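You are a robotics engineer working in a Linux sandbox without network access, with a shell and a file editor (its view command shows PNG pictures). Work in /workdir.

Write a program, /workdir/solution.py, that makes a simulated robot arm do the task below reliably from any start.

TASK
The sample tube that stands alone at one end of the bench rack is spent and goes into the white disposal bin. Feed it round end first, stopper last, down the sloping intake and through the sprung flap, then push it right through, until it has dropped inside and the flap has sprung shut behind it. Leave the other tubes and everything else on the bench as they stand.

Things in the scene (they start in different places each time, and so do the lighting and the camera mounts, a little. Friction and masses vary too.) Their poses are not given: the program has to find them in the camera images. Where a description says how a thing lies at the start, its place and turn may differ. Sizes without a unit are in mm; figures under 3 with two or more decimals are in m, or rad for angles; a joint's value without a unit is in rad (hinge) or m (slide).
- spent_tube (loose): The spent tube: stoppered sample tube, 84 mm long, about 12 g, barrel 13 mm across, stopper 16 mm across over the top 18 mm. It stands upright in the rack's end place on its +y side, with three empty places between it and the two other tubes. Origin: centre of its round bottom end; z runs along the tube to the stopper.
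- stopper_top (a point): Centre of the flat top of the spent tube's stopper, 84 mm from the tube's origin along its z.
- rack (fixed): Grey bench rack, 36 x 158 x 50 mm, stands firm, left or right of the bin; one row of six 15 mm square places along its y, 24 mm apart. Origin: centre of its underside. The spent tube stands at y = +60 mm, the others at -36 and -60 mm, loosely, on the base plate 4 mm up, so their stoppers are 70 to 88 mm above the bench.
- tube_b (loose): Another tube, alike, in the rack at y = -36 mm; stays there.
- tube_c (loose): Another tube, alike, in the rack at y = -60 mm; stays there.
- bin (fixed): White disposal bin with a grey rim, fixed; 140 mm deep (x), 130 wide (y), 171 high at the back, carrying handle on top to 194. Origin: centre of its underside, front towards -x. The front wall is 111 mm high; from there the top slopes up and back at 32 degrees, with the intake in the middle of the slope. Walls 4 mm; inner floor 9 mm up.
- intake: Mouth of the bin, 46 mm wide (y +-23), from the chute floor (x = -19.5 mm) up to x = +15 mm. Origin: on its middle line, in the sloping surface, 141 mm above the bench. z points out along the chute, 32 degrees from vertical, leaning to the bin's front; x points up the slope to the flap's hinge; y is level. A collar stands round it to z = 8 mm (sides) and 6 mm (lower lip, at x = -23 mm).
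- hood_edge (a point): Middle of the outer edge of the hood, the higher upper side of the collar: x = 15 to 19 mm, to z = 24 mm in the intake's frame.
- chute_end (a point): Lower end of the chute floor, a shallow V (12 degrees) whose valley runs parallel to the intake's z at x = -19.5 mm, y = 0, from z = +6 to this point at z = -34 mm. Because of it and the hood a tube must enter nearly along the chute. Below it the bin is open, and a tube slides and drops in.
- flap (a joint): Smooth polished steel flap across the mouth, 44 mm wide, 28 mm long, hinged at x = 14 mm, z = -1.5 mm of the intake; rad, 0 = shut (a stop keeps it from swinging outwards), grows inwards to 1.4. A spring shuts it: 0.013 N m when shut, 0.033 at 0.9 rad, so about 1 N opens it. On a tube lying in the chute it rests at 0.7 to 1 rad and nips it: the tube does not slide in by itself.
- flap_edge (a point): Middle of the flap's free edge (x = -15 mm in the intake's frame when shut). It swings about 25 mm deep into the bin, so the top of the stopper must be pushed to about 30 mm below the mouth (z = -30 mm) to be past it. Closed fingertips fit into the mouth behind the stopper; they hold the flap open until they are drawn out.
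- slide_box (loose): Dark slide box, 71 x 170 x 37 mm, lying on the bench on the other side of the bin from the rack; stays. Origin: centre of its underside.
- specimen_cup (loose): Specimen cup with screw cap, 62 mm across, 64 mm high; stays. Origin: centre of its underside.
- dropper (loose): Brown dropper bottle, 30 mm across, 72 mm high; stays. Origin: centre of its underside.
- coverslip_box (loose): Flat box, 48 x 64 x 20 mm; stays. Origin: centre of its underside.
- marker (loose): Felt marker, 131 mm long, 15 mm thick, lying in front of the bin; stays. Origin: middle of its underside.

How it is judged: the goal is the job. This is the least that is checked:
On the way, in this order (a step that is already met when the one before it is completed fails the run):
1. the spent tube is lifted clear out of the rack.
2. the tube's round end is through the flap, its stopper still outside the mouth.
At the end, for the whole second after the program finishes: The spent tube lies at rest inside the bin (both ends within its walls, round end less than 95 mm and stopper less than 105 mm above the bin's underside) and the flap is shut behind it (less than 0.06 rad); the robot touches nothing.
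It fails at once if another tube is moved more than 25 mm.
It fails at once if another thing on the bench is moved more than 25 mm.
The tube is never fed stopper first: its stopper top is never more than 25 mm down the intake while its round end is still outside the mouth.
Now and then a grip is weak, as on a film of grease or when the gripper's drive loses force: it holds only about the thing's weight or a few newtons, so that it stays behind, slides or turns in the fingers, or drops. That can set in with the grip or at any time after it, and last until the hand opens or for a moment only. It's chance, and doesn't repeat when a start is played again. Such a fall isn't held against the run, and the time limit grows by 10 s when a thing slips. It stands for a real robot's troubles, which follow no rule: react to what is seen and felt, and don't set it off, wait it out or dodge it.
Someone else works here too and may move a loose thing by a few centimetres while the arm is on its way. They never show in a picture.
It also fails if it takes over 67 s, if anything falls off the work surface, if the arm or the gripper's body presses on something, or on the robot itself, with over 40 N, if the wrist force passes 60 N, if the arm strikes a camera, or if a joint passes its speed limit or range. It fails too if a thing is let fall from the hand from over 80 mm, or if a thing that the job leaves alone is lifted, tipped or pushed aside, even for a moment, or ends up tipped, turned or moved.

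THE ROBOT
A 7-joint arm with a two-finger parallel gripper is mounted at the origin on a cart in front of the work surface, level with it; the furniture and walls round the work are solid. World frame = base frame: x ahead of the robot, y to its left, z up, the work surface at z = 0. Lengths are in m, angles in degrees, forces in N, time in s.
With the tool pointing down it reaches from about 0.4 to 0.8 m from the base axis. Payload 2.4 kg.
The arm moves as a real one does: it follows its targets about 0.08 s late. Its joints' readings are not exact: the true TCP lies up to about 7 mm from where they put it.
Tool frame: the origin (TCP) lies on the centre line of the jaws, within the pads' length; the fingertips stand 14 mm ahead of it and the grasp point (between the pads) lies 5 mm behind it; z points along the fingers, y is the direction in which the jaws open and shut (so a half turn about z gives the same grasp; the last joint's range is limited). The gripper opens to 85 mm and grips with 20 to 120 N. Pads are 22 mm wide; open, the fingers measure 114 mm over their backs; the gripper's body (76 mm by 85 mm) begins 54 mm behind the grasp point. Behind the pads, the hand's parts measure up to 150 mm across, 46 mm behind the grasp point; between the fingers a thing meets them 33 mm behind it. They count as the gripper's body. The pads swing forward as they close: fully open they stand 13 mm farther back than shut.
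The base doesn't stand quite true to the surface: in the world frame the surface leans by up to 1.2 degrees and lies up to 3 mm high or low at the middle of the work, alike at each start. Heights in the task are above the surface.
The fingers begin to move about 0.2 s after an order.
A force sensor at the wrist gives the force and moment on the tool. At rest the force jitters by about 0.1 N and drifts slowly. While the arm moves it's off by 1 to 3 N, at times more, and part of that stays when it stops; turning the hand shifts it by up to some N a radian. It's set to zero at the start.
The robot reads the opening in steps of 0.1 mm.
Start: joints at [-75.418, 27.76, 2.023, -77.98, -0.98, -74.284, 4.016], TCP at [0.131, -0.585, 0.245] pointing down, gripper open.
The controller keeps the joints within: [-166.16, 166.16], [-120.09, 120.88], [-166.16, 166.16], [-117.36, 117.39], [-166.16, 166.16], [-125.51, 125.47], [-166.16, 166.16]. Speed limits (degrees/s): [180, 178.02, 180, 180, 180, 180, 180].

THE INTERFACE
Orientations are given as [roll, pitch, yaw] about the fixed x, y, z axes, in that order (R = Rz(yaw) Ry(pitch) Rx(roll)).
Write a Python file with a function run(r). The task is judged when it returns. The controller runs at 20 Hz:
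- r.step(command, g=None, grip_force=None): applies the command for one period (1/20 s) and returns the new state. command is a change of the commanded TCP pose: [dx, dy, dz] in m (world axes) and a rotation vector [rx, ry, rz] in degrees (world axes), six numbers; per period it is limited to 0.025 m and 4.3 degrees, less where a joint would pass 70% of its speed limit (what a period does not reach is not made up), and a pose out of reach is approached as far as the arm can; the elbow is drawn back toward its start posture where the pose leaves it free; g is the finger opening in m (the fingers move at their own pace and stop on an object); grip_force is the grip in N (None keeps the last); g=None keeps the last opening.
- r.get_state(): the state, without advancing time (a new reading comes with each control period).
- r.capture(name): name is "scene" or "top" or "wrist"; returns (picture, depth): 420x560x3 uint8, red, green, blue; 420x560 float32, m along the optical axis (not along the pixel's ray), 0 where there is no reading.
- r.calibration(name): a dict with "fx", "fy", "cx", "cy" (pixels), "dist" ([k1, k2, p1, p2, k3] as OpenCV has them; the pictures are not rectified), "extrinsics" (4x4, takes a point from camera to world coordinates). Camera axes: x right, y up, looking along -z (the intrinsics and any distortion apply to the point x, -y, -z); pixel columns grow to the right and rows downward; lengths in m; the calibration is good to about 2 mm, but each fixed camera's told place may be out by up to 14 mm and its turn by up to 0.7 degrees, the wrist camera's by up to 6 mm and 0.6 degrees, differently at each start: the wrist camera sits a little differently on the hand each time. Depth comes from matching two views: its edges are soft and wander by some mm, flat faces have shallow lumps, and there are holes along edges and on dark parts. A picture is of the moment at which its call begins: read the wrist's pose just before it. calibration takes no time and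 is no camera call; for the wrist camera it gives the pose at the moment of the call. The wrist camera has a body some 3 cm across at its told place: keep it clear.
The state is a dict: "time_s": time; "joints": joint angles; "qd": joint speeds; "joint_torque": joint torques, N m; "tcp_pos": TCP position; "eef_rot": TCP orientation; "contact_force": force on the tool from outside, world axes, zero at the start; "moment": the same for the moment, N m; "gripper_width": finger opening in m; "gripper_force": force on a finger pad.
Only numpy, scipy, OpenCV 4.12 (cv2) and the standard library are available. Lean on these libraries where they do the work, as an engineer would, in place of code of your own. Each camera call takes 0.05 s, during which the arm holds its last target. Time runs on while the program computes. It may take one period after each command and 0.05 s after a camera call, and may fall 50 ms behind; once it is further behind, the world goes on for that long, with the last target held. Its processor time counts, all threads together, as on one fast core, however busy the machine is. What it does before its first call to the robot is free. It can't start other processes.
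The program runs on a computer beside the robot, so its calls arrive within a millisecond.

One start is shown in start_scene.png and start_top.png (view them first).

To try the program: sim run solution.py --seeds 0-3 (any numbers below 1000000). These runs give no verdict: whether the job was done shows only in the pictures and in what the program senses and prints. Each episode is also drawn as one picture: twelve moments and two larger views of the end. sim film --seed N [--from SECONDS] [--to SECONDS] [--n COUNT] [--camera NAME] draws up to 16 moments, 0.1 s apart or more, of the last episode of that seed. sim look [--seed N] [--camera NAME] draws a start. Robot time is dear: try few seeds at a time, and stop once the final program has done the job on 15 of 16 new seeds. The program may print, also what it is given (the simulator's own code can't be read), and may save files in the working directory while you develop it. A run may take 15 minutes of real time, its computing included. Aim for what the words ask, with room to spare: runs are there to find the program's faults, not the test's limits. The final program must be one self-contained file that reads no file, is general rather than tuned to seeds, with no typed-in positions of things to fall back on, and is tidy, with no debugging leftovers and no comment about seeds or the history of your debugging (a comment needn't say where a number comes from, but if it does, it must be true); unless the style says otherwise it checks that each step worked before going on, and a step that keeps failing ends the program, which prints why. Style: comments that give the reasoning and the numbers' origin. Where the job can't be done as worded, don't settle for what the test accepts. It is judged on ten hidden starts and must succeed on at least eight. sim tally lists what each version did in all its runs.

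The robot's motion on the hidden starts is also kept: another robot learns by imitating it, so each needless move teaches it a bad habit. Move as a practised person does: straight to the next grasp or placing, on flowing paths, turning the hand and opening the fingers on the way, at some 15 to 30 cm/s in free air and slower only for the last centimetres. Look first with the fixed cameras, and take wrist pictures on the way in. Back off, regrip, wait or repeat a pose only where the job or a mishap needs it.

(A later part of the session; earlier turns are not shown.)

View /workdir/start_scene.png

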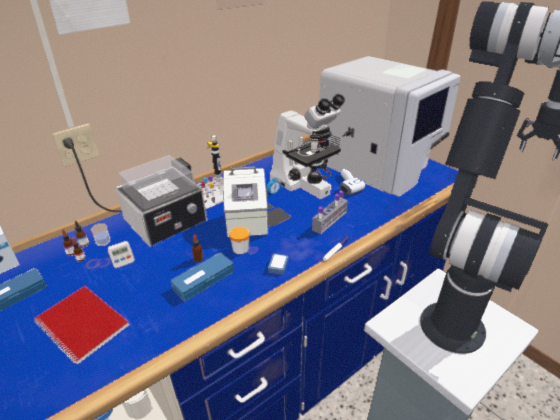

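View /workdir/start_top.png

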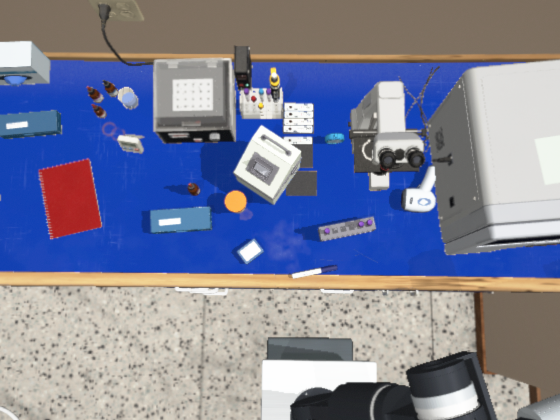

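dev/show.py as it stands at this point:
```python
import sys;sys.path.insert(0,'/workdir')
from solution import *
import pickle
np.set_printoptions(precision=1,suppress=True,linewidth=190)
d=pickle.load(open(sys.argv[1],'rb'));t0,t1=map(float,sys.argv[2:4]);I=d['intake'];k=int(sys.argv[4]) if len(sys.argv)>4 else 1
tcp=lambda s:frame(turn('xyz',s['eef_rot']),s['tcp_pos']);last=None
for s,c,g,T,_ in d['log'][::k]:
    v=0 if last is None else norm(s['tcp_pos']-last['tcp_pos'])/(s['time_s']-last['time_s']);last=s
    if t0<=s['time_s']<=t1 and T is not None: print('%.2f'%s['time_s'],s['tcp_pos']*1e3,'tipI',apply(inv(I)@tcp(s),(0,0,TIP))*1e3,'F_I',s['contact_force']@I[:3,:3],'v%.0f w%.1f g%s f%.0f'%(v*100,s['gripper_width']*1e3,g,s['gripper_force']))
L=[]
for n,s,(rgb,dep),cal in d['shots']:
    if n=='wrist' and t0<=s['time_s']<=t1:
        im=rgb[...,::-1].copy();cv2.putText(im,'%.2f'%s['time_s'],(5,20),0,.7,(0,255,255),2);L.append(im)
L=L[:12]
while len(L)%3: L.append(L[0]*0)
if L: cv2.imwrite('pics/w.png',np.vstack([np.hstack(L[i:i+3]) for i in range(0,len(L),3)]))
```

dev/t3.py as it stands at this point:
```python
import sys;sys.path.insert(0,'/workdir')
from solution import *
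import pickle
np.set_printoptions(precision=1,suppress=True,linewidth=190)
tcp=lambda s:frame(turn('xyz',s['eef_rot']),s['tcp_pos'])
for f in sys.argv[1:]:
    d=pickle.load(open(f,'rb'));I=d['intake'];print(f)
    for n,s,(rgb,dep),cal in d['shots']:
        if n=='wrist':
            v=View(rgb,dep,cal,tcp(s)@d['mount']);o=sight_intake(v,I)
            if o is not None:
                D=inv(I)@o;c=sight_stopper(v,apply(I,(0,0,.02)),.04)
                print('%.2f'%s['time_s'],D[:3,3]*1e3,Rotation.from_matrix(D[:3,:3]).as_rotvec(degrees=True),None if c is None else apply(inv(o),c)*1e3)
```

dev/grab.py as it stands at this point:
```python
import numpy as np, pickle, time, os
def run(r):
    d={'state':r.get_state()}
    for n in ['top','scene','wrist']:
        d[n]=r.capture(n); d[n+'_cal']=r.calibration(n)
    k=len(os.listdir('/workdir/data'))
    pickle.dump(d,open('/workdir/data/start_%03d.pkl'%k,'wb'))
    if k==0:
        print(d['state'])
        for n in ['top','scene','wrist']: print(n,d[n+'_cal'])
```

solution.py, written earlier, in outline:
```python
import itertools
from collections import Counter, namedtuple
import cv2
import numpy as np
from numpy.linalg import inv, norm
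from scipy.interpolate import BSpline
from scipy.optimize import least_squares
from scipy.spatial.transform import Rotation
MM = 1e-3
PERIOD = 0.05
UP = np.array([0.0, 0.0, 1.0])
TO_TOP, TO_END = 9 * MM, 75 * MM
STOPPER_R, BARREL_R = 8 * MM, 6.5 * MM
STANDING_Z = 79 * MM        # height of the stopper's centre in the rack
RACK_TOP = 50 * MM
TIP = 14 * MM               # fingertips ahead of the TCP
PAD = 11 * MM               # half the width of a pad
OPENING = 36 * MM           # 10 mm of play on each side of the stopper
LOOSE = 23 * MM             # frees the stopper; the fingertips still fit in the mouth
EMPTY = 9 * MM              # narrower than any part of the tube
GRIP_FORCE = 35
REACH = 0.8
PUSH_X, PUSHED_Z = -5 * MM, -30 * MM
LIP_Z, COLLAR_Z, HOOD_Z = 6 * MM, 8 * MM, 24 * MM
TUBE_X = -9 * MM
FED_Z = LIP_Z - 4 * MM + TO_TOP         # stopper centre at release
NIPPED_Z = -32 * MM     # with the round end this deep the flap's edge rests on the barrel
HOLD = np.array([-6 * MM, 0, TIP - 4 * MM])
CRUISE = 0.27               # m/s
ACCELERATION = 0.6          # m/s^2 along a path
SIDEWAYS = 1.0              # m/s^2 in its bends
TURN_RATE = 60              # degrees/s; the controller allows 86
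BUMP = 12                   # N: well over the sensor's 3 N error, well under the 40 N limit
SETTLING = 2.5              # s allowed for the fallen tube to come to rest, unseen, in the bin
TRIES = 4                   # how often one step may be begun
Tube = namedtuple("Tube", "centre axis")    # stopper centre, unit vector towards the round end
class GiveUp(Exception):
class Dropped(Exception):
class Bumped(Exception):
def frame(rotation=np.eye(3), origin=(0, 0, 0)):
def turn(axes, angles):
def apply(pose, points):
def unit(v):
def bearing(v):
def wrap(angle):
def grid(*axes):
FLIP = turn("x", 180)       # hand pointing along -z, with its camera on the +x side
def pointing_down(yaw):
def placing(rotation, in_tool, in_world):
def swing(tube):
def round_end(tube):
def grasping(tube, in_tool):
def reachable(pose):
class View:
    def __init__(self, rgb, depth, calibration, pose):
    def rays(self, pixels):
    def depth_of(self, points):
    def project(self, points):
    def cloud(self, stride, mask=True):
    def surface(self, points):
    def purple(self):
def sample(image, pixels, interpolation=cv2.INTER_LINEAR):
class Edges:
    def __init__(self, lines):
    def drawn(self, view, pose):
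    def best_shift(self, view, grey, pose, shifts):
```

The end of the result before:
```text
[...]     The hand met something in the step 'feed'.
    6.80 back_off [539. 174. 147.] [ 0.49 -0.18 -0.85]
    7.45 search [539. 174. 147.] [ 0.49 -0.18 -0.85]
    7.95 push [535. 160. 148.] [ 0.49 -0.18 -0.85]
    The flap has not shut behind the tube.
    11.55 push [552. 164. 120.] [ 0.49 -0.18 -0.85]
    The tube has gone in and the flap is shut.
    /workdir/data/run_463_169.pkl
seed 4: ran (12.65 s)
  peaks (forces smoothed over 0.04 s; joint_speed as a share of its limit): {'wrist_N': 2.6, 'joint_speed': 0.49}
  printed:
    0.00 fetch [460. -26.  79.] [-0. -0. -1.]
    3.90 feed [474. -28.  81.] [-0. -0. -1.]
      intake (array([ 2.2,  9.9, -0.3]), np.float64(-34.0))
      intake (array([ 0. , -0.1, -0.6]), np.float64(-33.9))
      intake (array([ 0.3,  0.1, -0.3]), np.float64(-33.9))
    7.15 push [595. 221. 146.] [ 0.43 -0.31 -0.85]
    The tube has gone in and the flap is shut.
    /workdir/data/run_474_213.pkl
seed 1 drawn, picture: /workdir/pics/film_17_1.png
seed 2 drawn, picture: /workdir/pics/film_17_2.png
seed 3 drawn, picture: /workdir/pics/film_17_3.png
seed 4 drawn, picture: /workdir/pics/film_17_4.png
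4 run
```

```bash
cd /workdir; python3 dev/show.py data/run_463_169.pkl 5.8 15 | head -150; python3 dev/t3.py data/run_4{63_169,74_213,56_95,92_144}.pkl
```

View /workdir/pics/w.png

```text
5.80 [500.8 179.3 224.3] tipI [-1.3 -8.4 82.7] F_I [-0.8 -0.3 -0.8] v14 w14.0 g0.0 f34
5.85 [503.7 177.8 219.4] tipI [-1.  -8.8 76.8] F_I [-0.6 -0.3 -0.3] v12 w14.0 g0.0 f34
5.90 [506.4 176.7 214.9] tipI [-0.9 -8.9 71.5] F_I [-1.2 -0.1  0.3] v11 w14.0 g0.0 f34
5.95 [508.9 175.9 210.6] tipI [-0.9 -8.9 66.4] F_I [-0.4 -0.2  1.6] v10 w14.0 g0.0 f34
6.00 [511.4 175.  206.3] tipI [-0.9 -8.8 61.3] F_I [-1.5 -0.3  1.7] v10 w14.0 g0.0 f34
6.05 [513.9 174.2 201.9] tipI [-1.  -8.8 56.2] F_I [-1.1 -0.4  1.8] v10 w14.0 g0.0 f34
6.10 [516.4 173.1 197.5] tipI [-1.1 -8.9 51. ] F_I [-1.  -0.3  1.1] v10 w14.0 g0.0 f34
6.15 [518.8 172.  192.9] tipI [-1.2 -9.1 45.8] F_I [-1.6 -0.3  0.1] v10 w14.0 g0.0 f34
6.20 [521.1 170.9 188.4] tipI [-1.4 -9.4 40.6] F_I [-1.3 -0.5  0.5] v11 w14.0 g0.0 f34
6.25 [523.4 169.7 183.8] tipI [-1.7 -9.7 35.3] F_I [-1.5  0.3  0.8] v11 w14.0 g0.0 f34
6.30 [525.6 168.6 179.2] tipI [ -2.  -10.   30.1] F_I [-1.6  0.   0.5] v10 w14.0 g0.0 f34
6.35 [528.  167.6 174.8] tipI [ -2.1 -10.1  25. ] F_I [-2.   0.5  0.2] v10 w14.0 g0.0 f34
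6.40 [530.5 166.7 170.5] tipI [ -2.  -10.1  20. ] F_I [-1.9  0.5 -0.3] v10 w14.0 g0.0 f34
6.45 [533.1 165.9 166.4] tipI [ -1.9 -10.   15.1] F_I [-1.6 -0.3  0.1] v10 w14.0 g0.0 f34
6.55 [536.6 164.  159.7] tipI [ -2.  -10.6   7.3] F_I [-2.1 -0.4 -0.2] v8 w14.0 g0.0 f34
6.60 [537.4 163.7 158.5] tipI [ -1.9 -10.5   5.8] F_I [-6.1 -2.9 24.1] v3 w14.0 g0.023 f47
6.65 [537.5 163.6 158.3] tipI [ -1.9 -10.6   5.6] F_I [-10.   -2.1  34. ] v0 w14.0 g0.023 f52
6.70 [537.2 163.2 158.6] tipI [ -2.  -11.    5.9] F_I [-8.5  9.7 20.1] v1 w13.9 g0.023 f49
6.75 [537.1 161.9 159.6] tipI [ -1.2 -12.2   6.5] F_I [-2.4  3.1  2.4] v3 w13.9 g0.023 f37
6.80 [537.  159.1 159.9] tipI [ -0.4 -14.9   6.4] F_I [-0.2 -0.2  0.1] v6 w19.9 g0.023 f0
6.85 [536.8 157.2 159.9] tipI [  0.1 -16.8   6.1] F_I [-0.5 -0.5 -0.4] v4 w22.9 g0.023 f0
6.90 [536.4 156.2 160. ] tipI [  0.  -17.9   6.3] F_I [-0.1 -0.2 -0.6] v2 w23.0 g0.023 f0
6.95 [535.3 156.4 160.6] tipI [ -0.6 -18.2   7.3] F_I [-0.6 -0.  -1. ] v3 w23.0 g0.023 f0
7.00 [533.4 157.6 162.6] tipI [ -1.4 -17.7  10.1] F_I [-0.3 -0.2 -1.2] v6 w23.0 g0.023 f0
7.05 [531.1 159.5 166.4] tipI [ -1.9 -16.8  14.9] F_I [-0.4  0.3 -1. ] v10 w23.0 g0.023 f0
7.10 [528.2 161.1 172.1] tipI [ -1.6 -16.2  21.4] F_I [-0.4  0.6 -1.2] v13 w23.0 g0.023 f0
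7.15 [524.8 162.3 179.2] tipI [ -1.  -16.3  29.4] F_I [-0.4  0.3 -1.8] v16 w23.0 g0.023 f0
7.20 [520.9 163.7 187.1] tipI [ -0.4 -16.3  38.3] F_I [-0.5 -0.5 -0.3] v18 w23.0 g0.023 f0
7.25 [517.2 165.4 194.9] tipI [  0.3 -15.9  47. ] F_I [-0.4  0.   0.2] v18 w23.0 g0.023 f0
7.30 [514.2 167.1 201.6] tipI [  0.8 -15.3  54.6] F_I [-0.4 -0.2  0.2] v15 w23.0 g0.023 f0
7.35 [511.7 168.5 206.7] tipI [  1.1 -14.9  60.4] F_I [-0.5 -0.1  0.8] v12 w23.0 g0.023 f0
7.40 [509.8 169.6 210. ] tipI [  1.  -14.5  64.4] F_I [-0.6 -0.3  0.3] v8 w23.0 g0.023 f0
7.45 [508.4 170.8 211.7] tipI [  0.5 -13.8  66.7] F_I [-0.4 -0.2  0.6] v5 w23.0 g0.023 f0
7.50 [507.7 172.1 212. ] tipI [ -0.3 -12.9  67.6] F_I [-0.3  0.  -0.4] v3 w23.0 g0.036000000000000004 f0
7.55 [507.3 173.1 211.9] tipI [ -1.  -12.   67.8] F_I [-0.6  0.1 -0.3] v2 w23.0 g0.036000000000000004 f0
7.60 [507.2 173.3 211.6] tipI [ -1.3 -11.9  67.7] F_I [-0.4 -0.1 -0. ] v1 w23.0 g0.036000000000000004 f0
7.65 [507.2 173.  211.3] tipI [ -1.4 -12.2  67.3] F_I [-0.4 -0.2 -0.1] v1 w23.0 g0.036000000000000004 f0
7.70 [507.2 172.6 211.1] tipI [ -1.3 -12.6  67.1] F_I [-0.4 -0.3 -0.1] v1 w28.9 g0.036000000000000004 f0
7.75 [507.3 172.3 211. ] tipI [ -1.3 -12.9  66.9] F_I [-0.4 -0.2 -0.1] v1 w35.4 g0.036000000000000004 f0
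7.80 [507.3 172.2 211. ] tipI [ -1.2 -13.   66.9] F_I [-0.4 -0.4 -0.2] v0 w36.0 g0.036000000000000004 f0
7.85 [507.4 172.3 211.1] tipI [ -1.1 -12.9  66.9] F_I [-0.4 -0.3 -0.1] v0 w36.0 g0.036000000000000004 f0
7.90 [507.4 172.5 211.2] tipI [ -1.1 -12.6  67. ] F_I [-0.5 -0.2  0.1] v0 w36.0 g0.036000000000000004 f0
7.95 [507.5 172.7 211.3] tipI [ -1.1 -12.4  67.1] F_I [-0.5 -0.1  0. ] v0 w36.0 g0.036000000000000004 f0
8.05 [507.5 172.9 211.4] tipI [ -1.  -12.2  67.2] F_I [-0.3 -0.3 -0.3] v0 w36.0 g0.036000000000000004 f0
8.10 [507.2 173.  211.5] tipI [ -1.3 -12.2  67.5] F_I [-0.3 -0.1 -0.5] v1 w36.0 g0.036000000000000004 f0
8.15 [506.3 173.1 212.2] tipI [ -1.7 -12.5  68.5] F_I [-0.5 -0.2 -0.8] v2 w36.0 g0.036000000000000004 f0
8.20 [504.7 173.5 214.4] tipI [ -1.9 -12.7  71.3] F_I [-0.9 -0.7 -1. ] v5 w36.0 g0.036000000000000004 f0
8.25 [502.6 174.4 218.5] tipI [ -1.7 -12.6  75.9] F_I [-0.9  0.1 -0.6] v9 w36.0 g0.036000000000000004 f0
8.30 [499.7 175.6 224. ] tipI [ -1.4 -12.5  82.3] F_I [-0.7 -0.1  0.5] v13 w36.0 g0.036000000000000004 f0
8.35 [496.9 176.9 230.3] tipI [ -0.7 -12.2  89.3] F_I [-0.  -0.2  0.2] v14 w36.0 g0.036000000000000004 f0
8.40 [494.7 178.6 236.2] tipI [  0.1 -11.3  95.7] F_I [-0.  -1.2  0.9] v13 w36.0 g0.036000000000000004 f0
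8.45 [492.8 180.7 240.3] tipI [  0.2  -9.9 100.5] F_I [-0.  -0.4  0.8] v10 w36.0 g0.036000000000000004 f0
8.50 [491.5 183.1 242.1] tipI [ -0.7  -8.1 103.1] F_I [-0.1 -0.4  1. ] v6 w36.0 g0.036000000000000004 f0
8.55 [491.1 185.1 241.7] tipI [ -1.7  -6.3 103.3] F_I [-0.2 -0.4  0.8] v4 w36.0 g0.036000000000000004 f0
8.60 [492.3 187.5 239.5] tipI [ -2.6  -3.7 101.3] F_I [-0.3 -0.2  1.1] v7 w36.0 g0.036000000000000004 f0
8.65 [494.9 189.9 235.6] tipI [-3.3 -0.5 97.1] F_I [-0.1  0.9  1.3] v11 w36.0 g0.036000000000000004 f0
8.70 [497.9 190.5 229.6] tipI [-4.1  1.1 90.7] F_I [-0.5  0.4  0.7] v13 w36.0 g0.036000000000000004 f0
8.75 [501.5 189.7 222.3] tipI [-4.7  1.6 82.5] F_I [-0.6 -0.   0.2] v16 w36.0 g0.036000000000000004 f0
8.80 [505.6 188.4 214. ] tipI [-5.4  1.8 73.2] F_I [-0.9 -0.   0.6] v19 w36.0 g0.036000000000000004 f0
8.85 [510.1 186.5 205. ] tipI [-5.9  1.6 63. ] F_I [-0.9 -0.1 -0.1] v20 w36.0 g0.036000000000000004 f0
8.90 [514.4 184.4 196.3] tipI [-6.4  1.1 53. ] F_I [-0.4 -0.6 -1.2] v20 w36.0 g0.036000000000000004 f0
8.95 [518.4 182.7 188.8] tipI [-6.6  0.8 44.4] F_I [-0.2 -0.2 -0.8] v17 w36.0 g0.036000000000000004 f0
9.00 [521.5 181.3 182.7] tipI [-6.9  0.6 37.4] F_I [-0.  -0.3 -1.1] v14 w36.0 g0.036000000000000004 f0
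9.05 [524.  180.1 178.1] tipI [-7.   0.3 32.1] F_I [-0.7  0.4 -0.9] v11 w36.0 g0.036000000000000004 f0
9.15 [526.6 178.  173.2] tipI [-6.8 -0.8 26.2] F_I [-0.3 -0.4 -0.8] v6 w36.0 g0.0 f0
9.20 [527.1 177.7 173.2] tipI [-6.4 -0.9 25.9] F_I [-0.7  0.  -0.2] v1 w36.0 g0.0 f0
9.25 [527.4 177.1 173.4] tipI [-5.8 -1.4 25.8] F_I [-0.6 -0.2  0.1] v1 w36.0 g0.0 f0
9.30 [527.6 176.5 173.6] tipI [-5.4 -1.8 25.9] F_I [-0.5 -0.3  0.1] v1 w36.0 g0.0 f0
9.35 [527.6 176.4 173.9] tipI [-5.2 -1.9 26. ] F_I [-0.7 -0.2 -0.1] v1 w30.1 g0.0 f0
9.40 [527.7 176.5 174.2] tipI [-5.  -1.8 26.3] F_I [-0.6 -0.3 -0.1] v1 w22.7 g0.0 f0
9.45 [527.9 176.7 174.6] tipI [-4.7 -1.5 26.6] F_I [-0.4 -0.3  0.1] v1 w15.2 g0.0 f0
9.50 [528.  177.  174.8] tipI [-4.6 -1.2 26.8] F_I [-0.2 -0.3  0. ] v1 w7.7 g0.0 f0
9.55 [528.  177.2 174.8] tipI [-4.6 -1.1 26.7] F_I [-0.4 -0.2  0.2] v0 w0.8 g0.0 f0
9.60 [528.3 177.3 174.4] tipI [-4.7 -0.8 26.2] F_I [-0.4 -0.3  0.6] v1 w0.0 g0.0 f0
9.65 [529.2 177.3 173.1] tipI [-4.6 -0.5 24.7] F_I [-0.5 -0.3  0.6] v3 w0.0 g0.0 f0
9.70 [530.6 177.3 170.5] tipI [-4.9 -0.  21.9] F_I [-0.4 -0.3  0.7] v6 w0.0 g0.0 f0
9.75 [532.3 177.  166.7] tipI [-5.4  0.3 17.7] F_I [-0.   0.2  0.4] v8 w0.0 g0.0 f0
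9.80 [534.3 176.2 162.3] tipI [-5.9  0.2 12.8] F_I [-0.6  0.   0.5] v10 w0.0 g0.0 f0
9.85 [536.5 175.1 157.9] tipI [-6.1 -0.   7.8] F_I [ 0.  -0.4  0.6] v10 w0.0 g0.0 f0
9.90 [538.8 174.  153.8] tipI [-6.1 -0.3  3. ] F_I [-0.   0.   0.9] v10 w-0.0 g0.0 f1
9.95 [541.2 173.3 149.9] tipI [-6.  -0.1 -1.6] F_I [-0.   0.5  0.7] v9 w-0.0 g0.0 f1
10.00 [543.5 172.4 146.2] tipI [-5.8 -0.2 -6.1] F_I [-0.5  0.6  0.5] v9 w-0.0 g0.0 f1
10.05 [545.8 171.5 142.4] tipI [ -5.7  -0.2 -10.6] F_I [-0.5  1.2  0.6] v9 w-0.0 g0.0 f1
10.10 [548.  170.6 138.7] tipI [ -5.7  -0.4 -15. ] F_I [-0.8  1.   0.9] v9 w-0.0 g0.0 f1
10.15 [549.8 169.5 135.2] tipI [ -5.7  -0.7 -19.1] F_I [-0.8  1.1  0.2] v8 w-0.0 g0.0 f1
10.20 [551.2 168.9 132.6] tipI [ -5.8  -0.8 -22.1] F_I [-2.2  1.2  1.9] v6 w-0.0 g0.0 f2
10.25 [552.3 168.5 131.1] tipI [ -5.6  -0.8 -24. ] F_I [-2.   1.6  1.7] v4 w-0.0 g0.0 f2
10.30 [553.2 168.1 130.1] tipI [ -5.3  -0.8 -25.4] F_I [-2.   1.7  2.1] v3 w-0.0 g0.0 f2
10.35 [554.1 167.8 129.2] tipI [ -4.9  -0.9 -26.6] F_I [-2.2  2.   2. ] v2 w-0.0 g0.0 f2
10.40 [554.9 167.5 128.3] tipI [ -4.7  -0.9 -27.8] F_I [-2.2  2.3  1.8] v3 w-0.0 g0.0 f2
10.45 [555.6 167.2 127.2] tipI [ -4.6  -0.9 -29.1] F_I [-2.2  2.3  1.7] v3 w-0.0 g0.0 f2
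10.50 [555.9 167.  126.4] tipI [ -4.7  -0.9 -30. ] F_I [-1.9  2.6  2. ] v2 w-0.0 g0.0 f2
10.55 [556. 167. 126.] tipI [ -4.9  -0.9 -30.4] F_I [-1.9  2.7  1.7] v1 w-0.0 g0.0 f2
10.60 [555.8 167.1 126. ] tipI [ -5.   -0.9 -30.3] F_I [-2.   2.7  0.1] v0 w-0.0 g0.0 f2
10.65 [555.5 167.2 126.2] tipI [ -5.2  -0.9 -29.9] F_I [-2.5  2.  -1.1] v1 w-0.0 g0.0 f2
10.70 [554.6 167.5 126.9] tipI [ -5.7  -0.9 -28.9] F_I [-2.4  3.1 -2.1] v2 w-0.0 g0.0 f2
10.75 [553.1 168.3 129.2] tipI [ -5.9  -0.7 -26. ] F_I [-2.9  3.7 -2.2] v6 w-0.0 g0.0 f3
10.80 [551.  169.1 133.4] tipI [ -5.6  -0.7 -21.3] F_I [-2.2  1.4 -0.7] v9 w-0.0 g0.0 f1
10.85 [548.4 169.4 138.9] tipI [ -4.8  -1.3 -15.3] F_I [-0.4  0.3 -0.9] v12 w-0.0 g0.0 f0
10.90 [545.7 170.2 144.9] tipI [-4.1 -1.5 -8.7] F_I [-0.6 -0.6 -0.2] v13 w0.0 g0.0 f0
10.95 [542.7 171.4 150.6] tipI [-3.8 -1.5 -2.1] F_I [-0.4  0.  -0.3] v13 w0.0 g0.0 f0
11.00 [539.5 172.7 156.1] tipI [-3.9 -1.3  4.3] F_I [ 0.  -0.1 -0.8] v13 w0.0 g0.0 f0
11.05 [536.  174.  161.6] tipI [-4.2 -1.3 11. ] F_I [-0.6  0.  -0.3] v13 w0.0 g0.0 f0
11.10 [531.9 175.1 168.1] tipI [-4.4 -1.6 18.7] F_I [-0.5  0.1 -0.9] v15 w0.0 g0.0 f0
11.15 [527.4 176.4 175.8] tipI [-4.4 -2.  27.8] F_I [-0.6 -0.2 -1. ] v18 w0.0 g0.0 f0
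11.20 [522.6 177.8 184.4] tipI [-4.1 -2.3 37.7] F_I [-0.4  0.7  0.2] v20 w0.0 g0.0 f0
11.25 [518.1 179.1 192.4] tipI [-3.9 -2.6 47. ] F_I [-0.8  0.4  0.7] v19 w0.0 g0.0 f0
11.30 [514.2 180.2 199.2] tipI [-3.8 -3.  54.8] F_I [-0.7 -0.4  0.1] v16 w0.0 g0.0 f0
11.35 [510.9 181.2 204.4] tipI [-4.  -3.2 61.1] F_I [-0.5 -0.1  0.8] v12 w0.0 g0.0 f0
11.40 [508.6 182.4 208.3] tipI [-4.1 -2.8 65.7] F_I [-0.7 -0.1  0.1] v9 w0.0 g0.0 f0
11.45 [507.2 183.6 210.7] tipI [-4.3 -2.1 68.7] F_I [-0.8 -0.2  0.7] v6 w0.0 g0.0 f0
11.50 [506.6 184.7 211.8] tipI [-4.6 -1.4 70.1] F_I [-0.6  0.   0.3] v3 w0.0 g0.0 f0
11.55 [506.4 185.2 211.9] tipI [-4.9 -0.9 70.4] F_I [-0.5 -0.1  0.1] v1 w0.0 g0.0 f0
11.65 [506.3 185.3 211.4] tipI [-5.2 -0.9 70.1] F_I [-0.3 -0.2 -0.2] v0 w0.0 g0.0 f0
11.70 [506.3 185.3 210.8] tipI [-5.5 -0.9 69.5] F_I [-0.5 -0.4  0.3] v1 w0.0 g0.0 f0
11.75 [507.  185.7 209.5] tipI [-5.8 -0.3 68.1] F_I [-0.5 -0.2  0.2] v3 w0.0 g0.0 f0
11.80 [508.6 186.3 207. ] tipI [-6.   0.9 65.3] F_I [-0.9 -0.1  0.6] v6 w0.0 g0.0 f0
11.85 [511.  186.6 203. ] tipI [-6.2  2.  60.9] F_I [-0.6  0.4  0.2] v9 w0.0 g0.0 f0
11.90 [514.3 185.9 197.9] tipI [-6.   2.5 54.7] F_I [0.1 0.3 0.8] v12 w0.0 g0.0 f0
11.95 [518.4 184.5 191.6] tipI [-5.7  2.6 47.1] F_I [-0.2  0.7 -0.1] v15 w0.0 g0.0 f0
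12.00 [522.6 182.7 184.3] tipI [-5.6  2.3 38.5] F_I [-0.5  0.5 -0.6] v17 w0.0 g0.0 f0
12.05 [526.2 180.8 177.2] tipI [-5.9  1.7 30.3] F_I [-0.5 -0.3 -0.9] v16 w0.0 g0.0 f0
12.10 [529.1 179.1 171.1] tipI [-6.3  1.1 23.4] F_I [-0.5 -0.4 -0.1] v14 w0.0 g0.0 f0
12.20 [532.6 176.4 163.5] tipI [-6.7 -0.2 14.7] F_I [-0.7 -0.6 -0.5] v9 w0.0 g0.0 f0
12.25 [533.4 176.1 162.7] tipI [-6.4 -0.2 13.6] F_I [-0.4 -0.1 -0.2] v2 w0.0 g0.0 f0
12.30 [533.9 175.9 162.7] tipI [-5.9 -0.2 13.4] F_I [-0.6 -0.   0.2] v1 w0.0 g0.0 f0
12.35 [534.4 175.6 162.9] tipI [-5.3 -0.4 13.2] F_I [-0.3 -0.1  0.3] v1 w0.0 g0.0 f0
12.40 [535.2 175.6 162.2] tipI [-5.  -0.1 12.2] F_I [-0.1  0.   1. ] v2 w0.0 g0.0 f0
12.45 [536.5 175.3 159.9] tipI [-5.1  0.1  9.6] F_I [-0.3 -0.1  0.3] v5 w0.0 g0.0 f0
12.50 [538.3 174.6 156.3] tipI [-5.4  0.1  5.4] F_I [-0.  -0.1  0.2] v8 w0.0 g0.0 f0
12.55 [540.5 173.7 152. ] tipI [-5.6  0.   0.6] F_I [-0.3 -0.3  0.1] v10 w0.0 g0.0 f0
12.60 [542.7 172.7 147.7] tipI [-5.8 -0.2 -4.4] F_I [-0.4 -0.2  0. ] v10 w0.0 g0.0 f0
12.65 [545.  171.7 143.5] tipI [-5.8 -0.4 -9.3] F_I [-0.2 -0.4  0. ] v10 w0.0 g0.0 f0
12.70 [547.3 170.8 139.5] tipI [ -5.9  -0.4 -14. ] F_I [-0.7  0.7  0.4] v9 w-0.0 g0.0 f0
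12.75 [549.4 170.  135.9] tipI [ -5.8  -0.5 -18.2] F_I [-0.3  0.1 -0. ] v8 w-0.0 g0.0 f0
12.80 [550.7 169.2 132.9] tipI [ -6.1  -0.7 -21.5] F_I [-1.9 -0.2  1.5] v7 w-0.0 g0.0 f1
12.85 [551.6 168.8 131. ] tipI [ -6.3  -0.8 -23.6] F_I [-2.1 -0.3  1.2] v4 w-0.0 g0.0 f1
12.90 [552.4 168.6 130. ] tipI [ -6.1  -0.7 -25. ] F_I [-1.9  0.   1.3] v3 w-0.0 g0.0 f1
12.95 [553.2 168.4 129.2] tipI [ -5.8  -0.6 -26.1] F_I [-1.7 -0.   1.3] v2 w-0.0 g0.0 f1
13.00 [554.1 168.3 128.3] tipI [ -5.5  -0.4 -27.2] F_I [-1.9 -0.2  1.4] v2 w-0.0 g0.0 f1
13.05 [554.9 168.2 127.3] tipI [ -5.4  -0.2 -28.5] F_I [-1.8 -0.1  1.2] v3 w-0.0 g0.0 f1
13.10 [555.5 167.9 126.4] tipI [ -5.3  -0.3 -29.6] F_I [-2.   0.2  1. ] v2 w-0.0 g0.0 f1
13.15 [555.8 167.4 126. ] tipI [ -5.1  -0.7 -30.3] F_I [-1.8  0.4  0.6] v1 w-0.0 g0.0 f1
13.20 [555.9 167.2 126. ] tipI [ -5.   -0.8 -30.4] F_I [-2.2  0.7 -0.1] v1 w-0.0 g0.0 f1
13.25 [555.6 167.2 126.1] tipI [ -5.1  -0.9 -30.1] F_I [-2.3 -0.1 -0.8] v1 w0.0 g0.0 f1
13.30 [554.8 167.3 127. ] tipI [ -5.4  -1.1 -28.9] F_I [-2.7 -0.4 -1.1] v2 w0.0 g0.0 f1
13.35 [553.3 167.8 129.4] tipI [ -5.5  -1.2 -26.1] F_I [-2.3 -0.6 -0.7] v6 w0.0 g0.0 f1
13.40 [551.3 168.9 133.6] tipI [ -5.1  -0.8 -21.3] F_I [-2.7 -0.6 -0.3] v10 w0.0 g0.0 f1
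13.45 [548.7 170.4 139. ] tipI [ -4.8  -0.3 -15.1] F_I [-2.3 -0.1 -0.1] v12 w0.0 g0.0 f1
13.50 [545.8 171.9 144.9] tipI [-4.5  0.1 -8.4] F_I [-0.8  0.8 -0.1] v13 w0.0 g0.0 f0
data/run_463_169.pkl
4.95 [0.6 0.1 1. ] [-0.2 -0.  -0. ] None
5.25 [ 0.2 -0.   0.5] [-0.2 -0.2 -0. ] None
5.50 [0.  0.  0.1] [-0.1 -0.   0. ] None
6.45 [ 0.9 -0.2 -1. ] [-0.4 -0.3  0. ] [-6.8 -9.4 20.8]
7.95 [ 0.3  0.  -0.3] [-0.4 -0.1 -0. ] [ -8.1 -14.6  11.6]
9.05 [ 0.6 -0.1 -0.9] [-0.4 -0.2 -0.1] [ -7.4 -14.3  12.4]
11.55 [ 0.3  0.1 -0.3] [-0.3 -0.1 -0. ] None
12.10 [ 0.6 -0.1 -0.8] [-0.2 -0.2 -0. ] None
14.15 [ 0.4  0.1 -0.3] [-0.4 -0.2  0. ] None
data/run_474_213.pkl
5.25 [-0.3 -0.1  0.9] [0.2 0.2 0.1] None
5.55 [-0.3 -0.1  0.3] [ 0.1 -0.   0.1] None
5.85 [ 0.  -0.   0.1] [ 0.1  0.  -0. ] None
6.80 [ 0.9 -0.  -0.7] [ 0.3  0.1 -0.1] [-8.6  0.2 22.4]
7.40 [ 1.   0.  -0.6] [ 0.  -0.3 -0.1] [-11.2   0.9  12. ]
9.80 [ 0.2  0.1 -0.4] [ 0.2 -0.1  0. ] None
data/run_456_95.pkl
4.90 [-0.1  1.5 -0.3] [ 0.2 -0.1  0. ] None
5.20 [-0.1  0.6 -0.1] [-0.1  0.1  0.1] None
5.45 [0.  0.  0.1] [ 0. -0.  0.] None
6.45 [ 1.   0.1 -0. ] [ 0.1 -0.2 -0.1] [-8.7 -2.4 19.2]
7.05 [0.6 0.2 0.1] [-0.2 -0.1 -0.1] [-11.3  -1.4  12.1]
9.45 [ 0.3 -0.1  0.1] [-0.1 -0.2  0. ] None
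data/run_492_144.pkl
5.20 [-0.3  1.   0.8] [ 0.2  0.  -0.1] None
5.45 [-0.3  0.5  0.1] [ 0.1  0.2 -0. ] None
5.75 [-0.   0.  -0.1] [-0.1 -0.1 -0. ] None
6.70 [ 1.  -0.5 -0.2] [-0.2  0.1 -0.2] [-9.1 -1.  19.7]
7.30 [ 1.  -0.4 -0.1] [-0.1  0.1 -0.2] [-11.6   0.8  11.5]
9.70 [ 0.3 -0.  -0.1] [-0.3  0.4 -0. ] None
```

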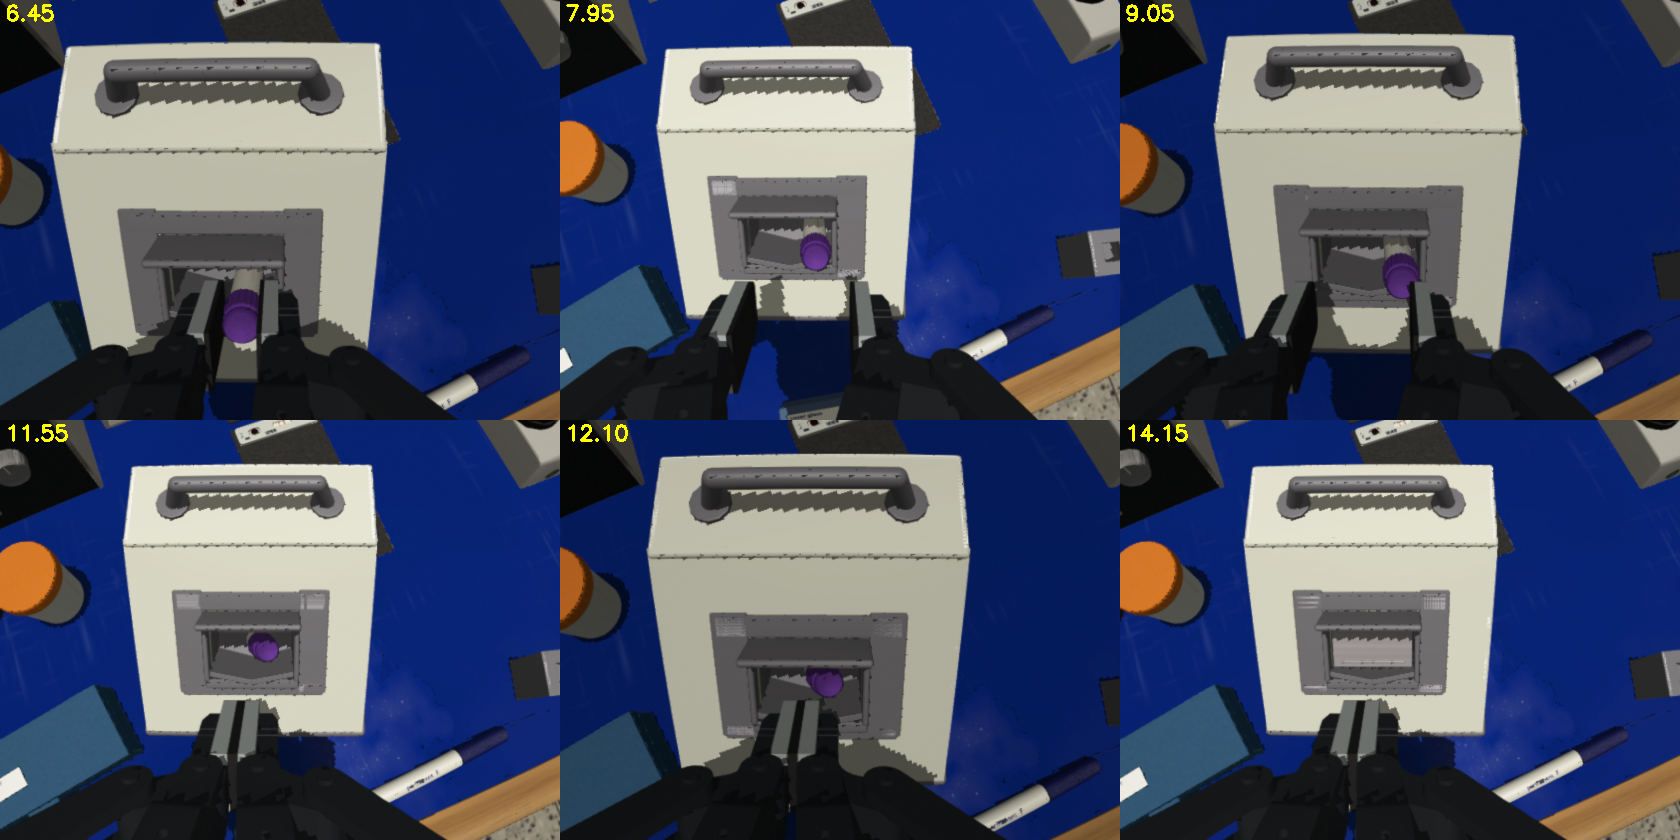

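```bash
cd /workdir; cat > dev/t4.py <<'E'
import sys;sys.path.insert(0,'/workdir')
from solution import *
import pickle
np.set_printoptions(precision=2,suppress=True,linewidth=190)
def series(f):
    d=pickle.load(open(f,'rb'));C=[];M=[];c=None;t=None
    for s,cmd,g,T,_ in d['log']:
        if c is None: c=s['tcp_pos'].copy();t=s['time_s']-.05
        for _ in range(round((s['time_s']-t)/.05)-1): C.append(c);M.append(np.full(3,np.nan))
        c=c+cmd[:3];C.append(c);M.append(s['tcp_pos']);t=s['time_s']
    return np.array(C)*1e3,np.array(M)*1e3
D=[series('data/run_%s.pkl'%n) for n in ('474_213','456_95','492_144','466_64')]
for K in (2,3,4,6,9):
    A=[];b=[]
    for C,M in D:
        dC=np.diff(C,axis=0)
        for i in range(10,len(C)):
            if np.isfinite(M[i,0]): A.append(np.array([dC[i-1-k] for k in range(K)]).T);b.append(C[i]-M[i])
    A=np.array(A);b=np.array(b);x=np.linalg.lstsq(A.reshape(-1,K),b.ravel(),rcond=None)[0];r=norm(b-A@x,axis=1);v=norm(A[:,:,0],axis=1)
    print(K,x,[np.percentile(r[(v>=a)&(v<c)],[50,95,100]) for a,c in((0,1),(1,6),(6,30))])
def joints(P,R):
    shoulder, upper, fore, hand = 0.268, 0.440, 0.407, 0.300
    reach=P-hand*R[:,:,2]-shoulder*UP;L=norm(reach,axis=1)
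    slope=np.degrees(np.arccos(reach[:,2]/L)+np.arccos((fore**2+L**2-upper**2)/(2*fore*L)))
    return np.c_[bearing(reach.T),(Rotation.from_euler('ZY',np.c_[bearing(reach.T),slope],degrees=True).inv()*Rotation.from_matrix(R@turn('z',180))).as_euler('ZYZ',degrees=True)]
lg=pickle.load(open('data/run_463_169.pkl','rb'))['log'][:130]
J=joints(np.array([s['tcp_pos'] for s,*_ in lg]),np.array([turn('xyz',s['eef_rot']) for s,*_ in lg]))
for k in range(0,130,5): print(J[k],lg[k][0]['joints'],lg[k][0]['qd'].round())
E
python3 dev/t4.py
```

```text
2 [1.03 0.42] [array([1.39, 2.76, 3.57]), array([1.38, 2.99, 3.45]), array([1.52, 3.48, 4.42])]
3 [ 1.07  0.42 -0.04] [array([1.38, 2.76, 3.83]), array([1.37, 2.99, 3.41]), array([1.53, 3.48, 4.58])]
4 [ 1.1   0.51 -0.02 -0.15] [array([1.32, 2.65, 3.42]), array([1.4, 2.9, 3.5]), array([1.51, 3.24, 4.19])]
6 [ 1.05  0.56  0.08 -0.1  -0.1  -0.04] [array([1.24, 2.61, 3.43]), array([1.45, 2.86, 3.52]), array([1.43, 3.21, 4.  ])]
9 [ 1.05  0.56  0.08 -0.1  -0.1  -0.05 -0.02  0.    0.02] [array([1.24, 2.61, 3.43]), array([1.47, 2.86, 3.41]), array([1.4 , 3.19, 4.01])]
[-77.34   0.    74.28  -0.  ] [-75.42  27.75   2.03 -78.03  -0.97 -74.28   4.02] [ 0. -1. -0. -1. -0.  0. -0.]
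[-76.39  -0.02  73.42   0.87] [-74.28  26.23   1.79 -80.35  -0.85 -73.44   4.86] [ 10. -13.  -2. -20.   1.   7.   6.]
[-72.82  -0.03  71.18   2.28] [-70.32  21.35   1.46 -87.48  -0.59 -71.21   6.35] [ 21. -24.   0. -34.   1.  10.   4.]
[-67.49  -0.02  69.09   2.  ] [-65.11  15.51   1.9  -95.35  -0.57 -69.13   6.44] [ 21. -22.   4. -28.   0.   7.  -3.]
[-60.94   0.09  67.76   0.28] [ -59.64   10.44    3.4  -101.74   -0.58  -67.81    5.21] [ 23. -18.   7. -22.  -1.   4.  -6.]
[-53.19   0.07  67.04  -1.66] [ -53.73    6.39    5.57 -106.48   -0.61  -67.1     3.63] [ 25. -13.  10. -15.   0.   2.  -6.]
[-44.33   0.05  66.79  -2.9 ] [ -47.42    4.11    8.32 -109.02   -0.61  -66.84    2.6 ] [25. -4. 12. -4. -0.  0. -2.]
[-35.13   0.06  66.42  -3.19] [ -41.02    4.     11.32 -109.42   -0.82  -66.45    2.59] [26.  2. 12. -1. -1.  3.  3.]
[-26.21   0.02  65.45  -1.99] [ -34.52    5.17   14.03 -109.44   -1.37  -65.44    4.29] [26.  7. 10.  1. -3.  5. 11.]
[-16.33  -0.06  63.69   2.55] [ -26.97    8.05   16.93 -108.65   -2.67  -63.62    9.87] [28. 12.  9.  2. -7.  9. 30.]
[-7.51  0.09 58.9   9.99] [ -18.94   12.95   18.37 -108.83   -4.67  -58.8    18.99] [10. 14. -1. -6. -6. 17. 13.]
[-7.21  0.04 51.13 10.48] [ -16.32   17.96   16.   -111.85   -6.24  -51.     20.62] [ 7. 12. -8. -5. -3. 21.  1.]
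[-7.31  0.   47.54 10.47] [ -14.34   20.56   13.61 -112.65   -6.46  -47.38   20.62] [ 8. 10. -9. -2. -0. 11. -1.]
[-7.3  -0.09 46.6  10.44] [ -12.84   21.52   11.84 -112.71   -6.04  -46.43   20.07] [ 5.  0. -6.  2.  3.  0. -2.]
[-7.3  -0.02 46.6  10.41] [ -11.66   21.66   10.39 -112.25   -5.31  -46.43   19.4 ] [ 4. -0. -5.  2.  3. -2. -3.]
[-7.31 -0.01 49.82 10.41] [ -10.78   19.87    9.27 -110.83   -4.12  -49.69   18.36] [  3. -13.  -4.   9.   5. -20.  -5.]
[-7.29 -0.05 57.22 10.51] [ -10.04   15.38    8.24 -107.26   -2.69  -57.16   17.16] [  3. -15.  -2.  10.   2. -17.  -0.]
[-3.16 -1.34 59.16 15.61] [  -5.68    9.18    7.81 -107.16   -3.28  -59.1    21.72] [ 32. -30.  -0. -15. -12.  15.  39.]
[ 7.63 -7.89 52.43 29.88] [   4.09    2.43    8.72 -113.06   -9.87  -52.17   36.17] [ 46. -22.   4. -27. -43.  34.  74.]
[ 21.85 -22.03  46.35  53.22] [  27.36    1.23   -0.93 -116.96  -24.55  -45.59   59.88] [109.  12. -65.  -0. -54.  11.  89.]
[ 33.29 -32.42  46.24  72.04] [  40.1     5.49   -3.24 -116.01  -34.74  -44.89   78.3 ] [  7.  22.   4.  11. -14.  -3.  27.]
[ 32.79 -35.28  44.04  75.55] [  40.12   11.37   -4.45 -114.72  -37.    -42.11   81.2 ] [-2. 15. -8.  0. -5. 15.  3.]
[ 31.29 -36.84  41.05  76.63] [  39.85   14.53   -6.13 -114.72  -38.    -38.62   81.83] [-0. 12. -7.  0. -4. 14.  3.]
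[ 29.92 -38.74  38.18  78.03] [  39.74   17.74   -7.91 -114.72  -39.06  -35.13   82.58] [-0. 13. -7.  0. -4. 14.  3.]
[ 28.69 -40.78  35.71  79.66] [  39.69   20.95   -9.64 -114.34  -39.95  -31.96   83.36] [ 4.  3. -4.  1. -2.  1.  5.]
[ 27.6  -38.78  35.61  76.89] [  38.85   20.51   -9.73 -114.15  -37.68  -32.04   80.36] [ 1.  0. -4. -0.  4. -1. -2.]
```

```bash
cd /workdir; cat > dev/grab.py <<'E'
import numpy as np, pickle, uuid
def run(r):
    d={'state':r.get_state()}
    for n in ['top','wrist']:
        d[n]=r.capture(n); d[n+'_cal']=r.calibration(n)
    name='/workdir/data/start_%s.pkl'%uuid.uuid4().hex[:6];print(name)
    pickle.dump(d,open(name,'wb'))
E
sim run dev/grab.py --seeds 8-31 | grep -E "^seed|pkl" | paste - - | awk '{print $2,$NF}' > data/names.txt
cat > dev/kin.py <<'E'
import sys;sys.path.insert(0,'/workdir')
from solution import *
OFF=np.array([(0,0,0),(0,76.4,267.6),(0,0,0),(0,-64.4,439.9),(0,0,0),(0,-46.3,406.6),(0,0,0)])*MM
def fk(q):
    T=np.eye(4)
    for ax,o,a,sg in zip('zyzyzyz',OFF,q,[1,1,1,-1,1,-1,1]): T=T@frame(turn(ax,a*sg),o)
    return T@frame(turn('z',180),(0,0,.3003))
def ik(T,j3=0,q0=(0,20,-100,0,-50,20)):
    full=lambda q:np.r_[q[:2],j3,q[2:]]
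    def f(q):
        D=inv(T)@fk(full(q));return np.r_[D[:3,3]*10,Rotation.from_matrix(D[:3,:3]).as_rotvec()]
    s=least_squares(f,q0);return full(s.x)
E
cat > dev/t5.py <<'E'
from kin import *
import pickle,glob
np.set_printoptions(precision=1,suppress=True,linewidth=190)
tcp=lambda s:frame(turn('xyz',s['eef_rot']),s['tcp_pos'])
names={l.split()[1].split('/')[-1]:l.split()[0] for l in open('data/names.txt')}
out=[]
for f in sorted(glob.glob('data/start_*.pkl')):
    d=pickle.load(open(f,'rb'))
    v=View(*d['top'],d['top_cal'],d['top_cal']['extrinsics']);c=bench_cloud(v);st=find_rack_stoppers(v);I=find_intake(c)
    X=inv(tcp(d['state']))@d['wrist_cal']['extrinsics'];M=wrist_mount(View(*d['wrist'],d['wrist_cal'],X))
    G=placing(pointing_down(bearing(I[:3,0])),HOLD,st[0]);P=[I@frame(FLIP,(-.004,0,z+TIP)) for z in (-.03,.007,.07,.12)]
    W=lambda T:norm(T[:3,3]-.3*T[:3,2]-.268*UP)*1e3
    print(names.get(f[5:],'-'),st[0][:2]*1e3,(I@inv(INTAKE_IN_BIN))[:2,3]*1e3,'%.0f'%bearing(I[:3,0]),(M-X)[:3,3]*1e3,'j4',np.array([ik(T)[3] for T in [G]+P]),np.array([W(T) for T in [G]+P]).round())
    out.append((st,I,c))
pickle.dump(out,open('data/layouts.pkl','wb'))
E
python3 dev/t5.py
```

```text
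- [ 467.8 -142.8] [651.8  47.9] -38 [ 3.8 -2.5  1.9] j4 [-106.3 -104.7 -105.  -104.6 -103.5] [509. 547. 544. 544. 549.]
- [462.2 -76.8] [574.4 146.2] -18 [ 0.1 -0.6  2.3] j4 [-109.6 -118.9 -119.2 -118.8 -117.6] [490. 467. 462. 461. 466.]
- [ 480.8 -132.6] [637.2 157.1] -6 [3.  3.7 1. ] j4 [-104.7 -111.7 -112.7 -113.5 -113.4] [519. 507. 498. 489. 488.]
- [ 467.1 -121. ] [604.9  84.4] -34 [ 5.1 -1.  -1.3] j4 [-107.4 -112.  -112.2 -111.4 -109.9] [503. 506. 503. 505. 512.]
- [460.2 -26.1] [615.7 194.3] -37 [-0.2 -0.6 -5.3] j4 [-111.   -99.6  -99.3  -97.8  -95.7] [481. 574. 574. 580. 590.]
- [507.5 379.8] [613.9  44.2] -27 [ 0.6 -2.3  4.3] j4 [ -80.3 -115.5 -116.  -115.9 -114.9] [648. 487. 481. 478. 482.]
- [478.2 -75.1] [644.1 189.3] -27 [0.8 1.3 1.3] j4 [-107.1 -100.7 -101.1 -100.8  -99.7] [504. 568. 565. 565. 570.]
- [524.4 401.5] [663.5 122.7] -30 [-3.6 -1.7 -2.5] j4 [ -74.7 -101.7 -102.3 -102.2 -101.4] [674. 563. 559. 557. 560.]
19: [449.8 485.7] [584.8 202.2] -32 [ 2.   3.  -1.1] j4 [ -74.7 -106.2 -105.9 -104.5 -102.5] [674. 538. 538. 544. 554.]
12: [483.4 -43.3] [598.3 212.8] -33 [-1.7  0.1  3.8] j4 [-107.  -102.5 -102.2 -100.8  -98.8] [505. 558. 558. 564. 574.]
16: [ 401.4 -181.7] [609.2  26.8] -27 [3.5 0.8 3.4] j4 [-114.  -116.9 -117.4 -117.3 -116.3] [463. 479. 473. 470. 473.]
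26: [473.8 420.1] [570.   77.8] -10 [4.9 1.  1.8] j4 [ -80.3 -125.7 -126.1 -125.8 -124.9] [648. 426. 419. 414. 417.]
25: [485.8 -56. ] [666.5 136.1] -23 [3.4 3.3 0.2] j4 [-106.3 -103.  -103.8 -104.2 -103.6] [509. 556. 550. 546. 547.]
22: [457.2 489.5] [593.  127.7] -19 [ 3.1 -1.2 -2.4] j4 [ -72.6 -117.1 -117.5 -117.3 -116.3] [683. 477. 472. 469. 473.]
18: [521.2 436. ] [633.1 139.5] -34 [ 3.7 -1.1  4.6] j4 [ -70.6 -103.4 -103.5 -102.7 -101.2] [692. 554. 552. 554. 561.]
11: [531.1 397.4] [644.2  69.1] -38 [ 5.6 -1.9 -1.8] j4 [ -74.3 -104.5 -104.7 -104.1 -102.7] [676. 548. 545. 547. 553.]
24: [ 458.  -145.1] [580.2  65.1] -18 [-3.7  4.2 -2.6] j4 [-107.7 -122.6 -123.1 -122.8 -121.8] [501. 445. 439. 435. 439.]
9: [534.8 456.2] [691.1 106. ] -16 [ 0.6 -2.8  1.3] j4 [ -64.6 -102.8 -104.1 -105.2 -105.3] [717. 556. 547. 538. 536.]
27: [497.6 -13.2] [666.8 181.3] -27 [ 0.5 -3.9 -2.5] j4 [-104.9  -97.9  -98.5  -98.4  -97.6] [518. 583. 579. 577. 581.]
21: [532.6 480. ] [651.2 152.2] -34 [-1.4 -0.4  1.4] j4 [-61.4 -99.4 -99.6 -98.9 -97.5] [729. 575. 573. 575. 581.]
23: [476.6 -88.3] [632.2 150.3] -35 [ 1.5 -0.8  5.1] j4 [-107.1 -102.3 -102.4 -101.5  -99.9] [505. 559. 558. 561. 568.]
31: [544.6 -50. ] [690.5 144.6] -21 [-2.7 -4.4 -0.6] j4 [ -96.4  -99.  -100.1 -100.8 -100.6] [566. 577. 570. 564. 564.]
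14: [520.7 446.2] [672.5 114.6] -14 [ 3.2 -1.8  1.1] j4 [ -68.7 -106.3 -107.4 -108.5 -108.4] [700. 537. 529. 520. 518.]
20: [446.6 398.2] [590.   92.5] -24 [ 0.2 -0.7  2. ] j4 [ -87.5 -117.8 -118.1 -117.7 -116.5] [613. 473. 469. 468. 473.]
15: [456.6 349.3] [588.7  73.1] -37 [-0.7  5.2  4. ] j4 [ -92.1 -113.7 -113.6 -112.4 -110.6] [589. 496. 495. 499. 508.]
30: [555.2 424. ] [644.3  94.5] -21 [ 4.4 -0.6 -2.6] j4 [ -65.7 -109.9 -110.7 -111.1 -110.5] [712. 518. 512. 506. 508.]
29: [ 471.1 -106.2] [626.7 131.4] -26 [ 4.1 -1.1  2.8] j4 [-107.3 -108.9 -109.3 -109.1 -108.1] [504. 524. 520. 518. 522.]
13: [517.8   1.6] [657.5 243.7] -31 [ 0.6 -3.3  2.4] j4 [-101.6  -91.4  -91.5  -90.8  -89.3] [537. 616. 614. 617. 623.]
17: [488.6 415.8] [652.2  66. ] -28 [-3.4  0.9  3.3] j4 [ -78.8 -107.9 -108.6 -108.8 -108.1] [655. 530. 524. 520. 522.]
28: [433.5 -68.2] [633.4 189.9] -38 [-1.8  2.4 -2.8] j4 [-114.4  -97.   -96.7  -95.4  -93.4] [460. 587. 588. 593. 602.]
8: [529.  347.1] [626.8  74.3] -17 [1.9 2.  0.6] j4 [ -80.3 -115.2 -116.  -116.4 -115.8] [648. 488. 480. 474. 474.]
10: [ 449.7 -132.5] [655.2  50. ] -30 [ 4.4  3.4 -3.4] j4 [-109.6 -107.3 -107.9 -108.1 -107.4] [490. 533. 527. 524. 526.]
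```

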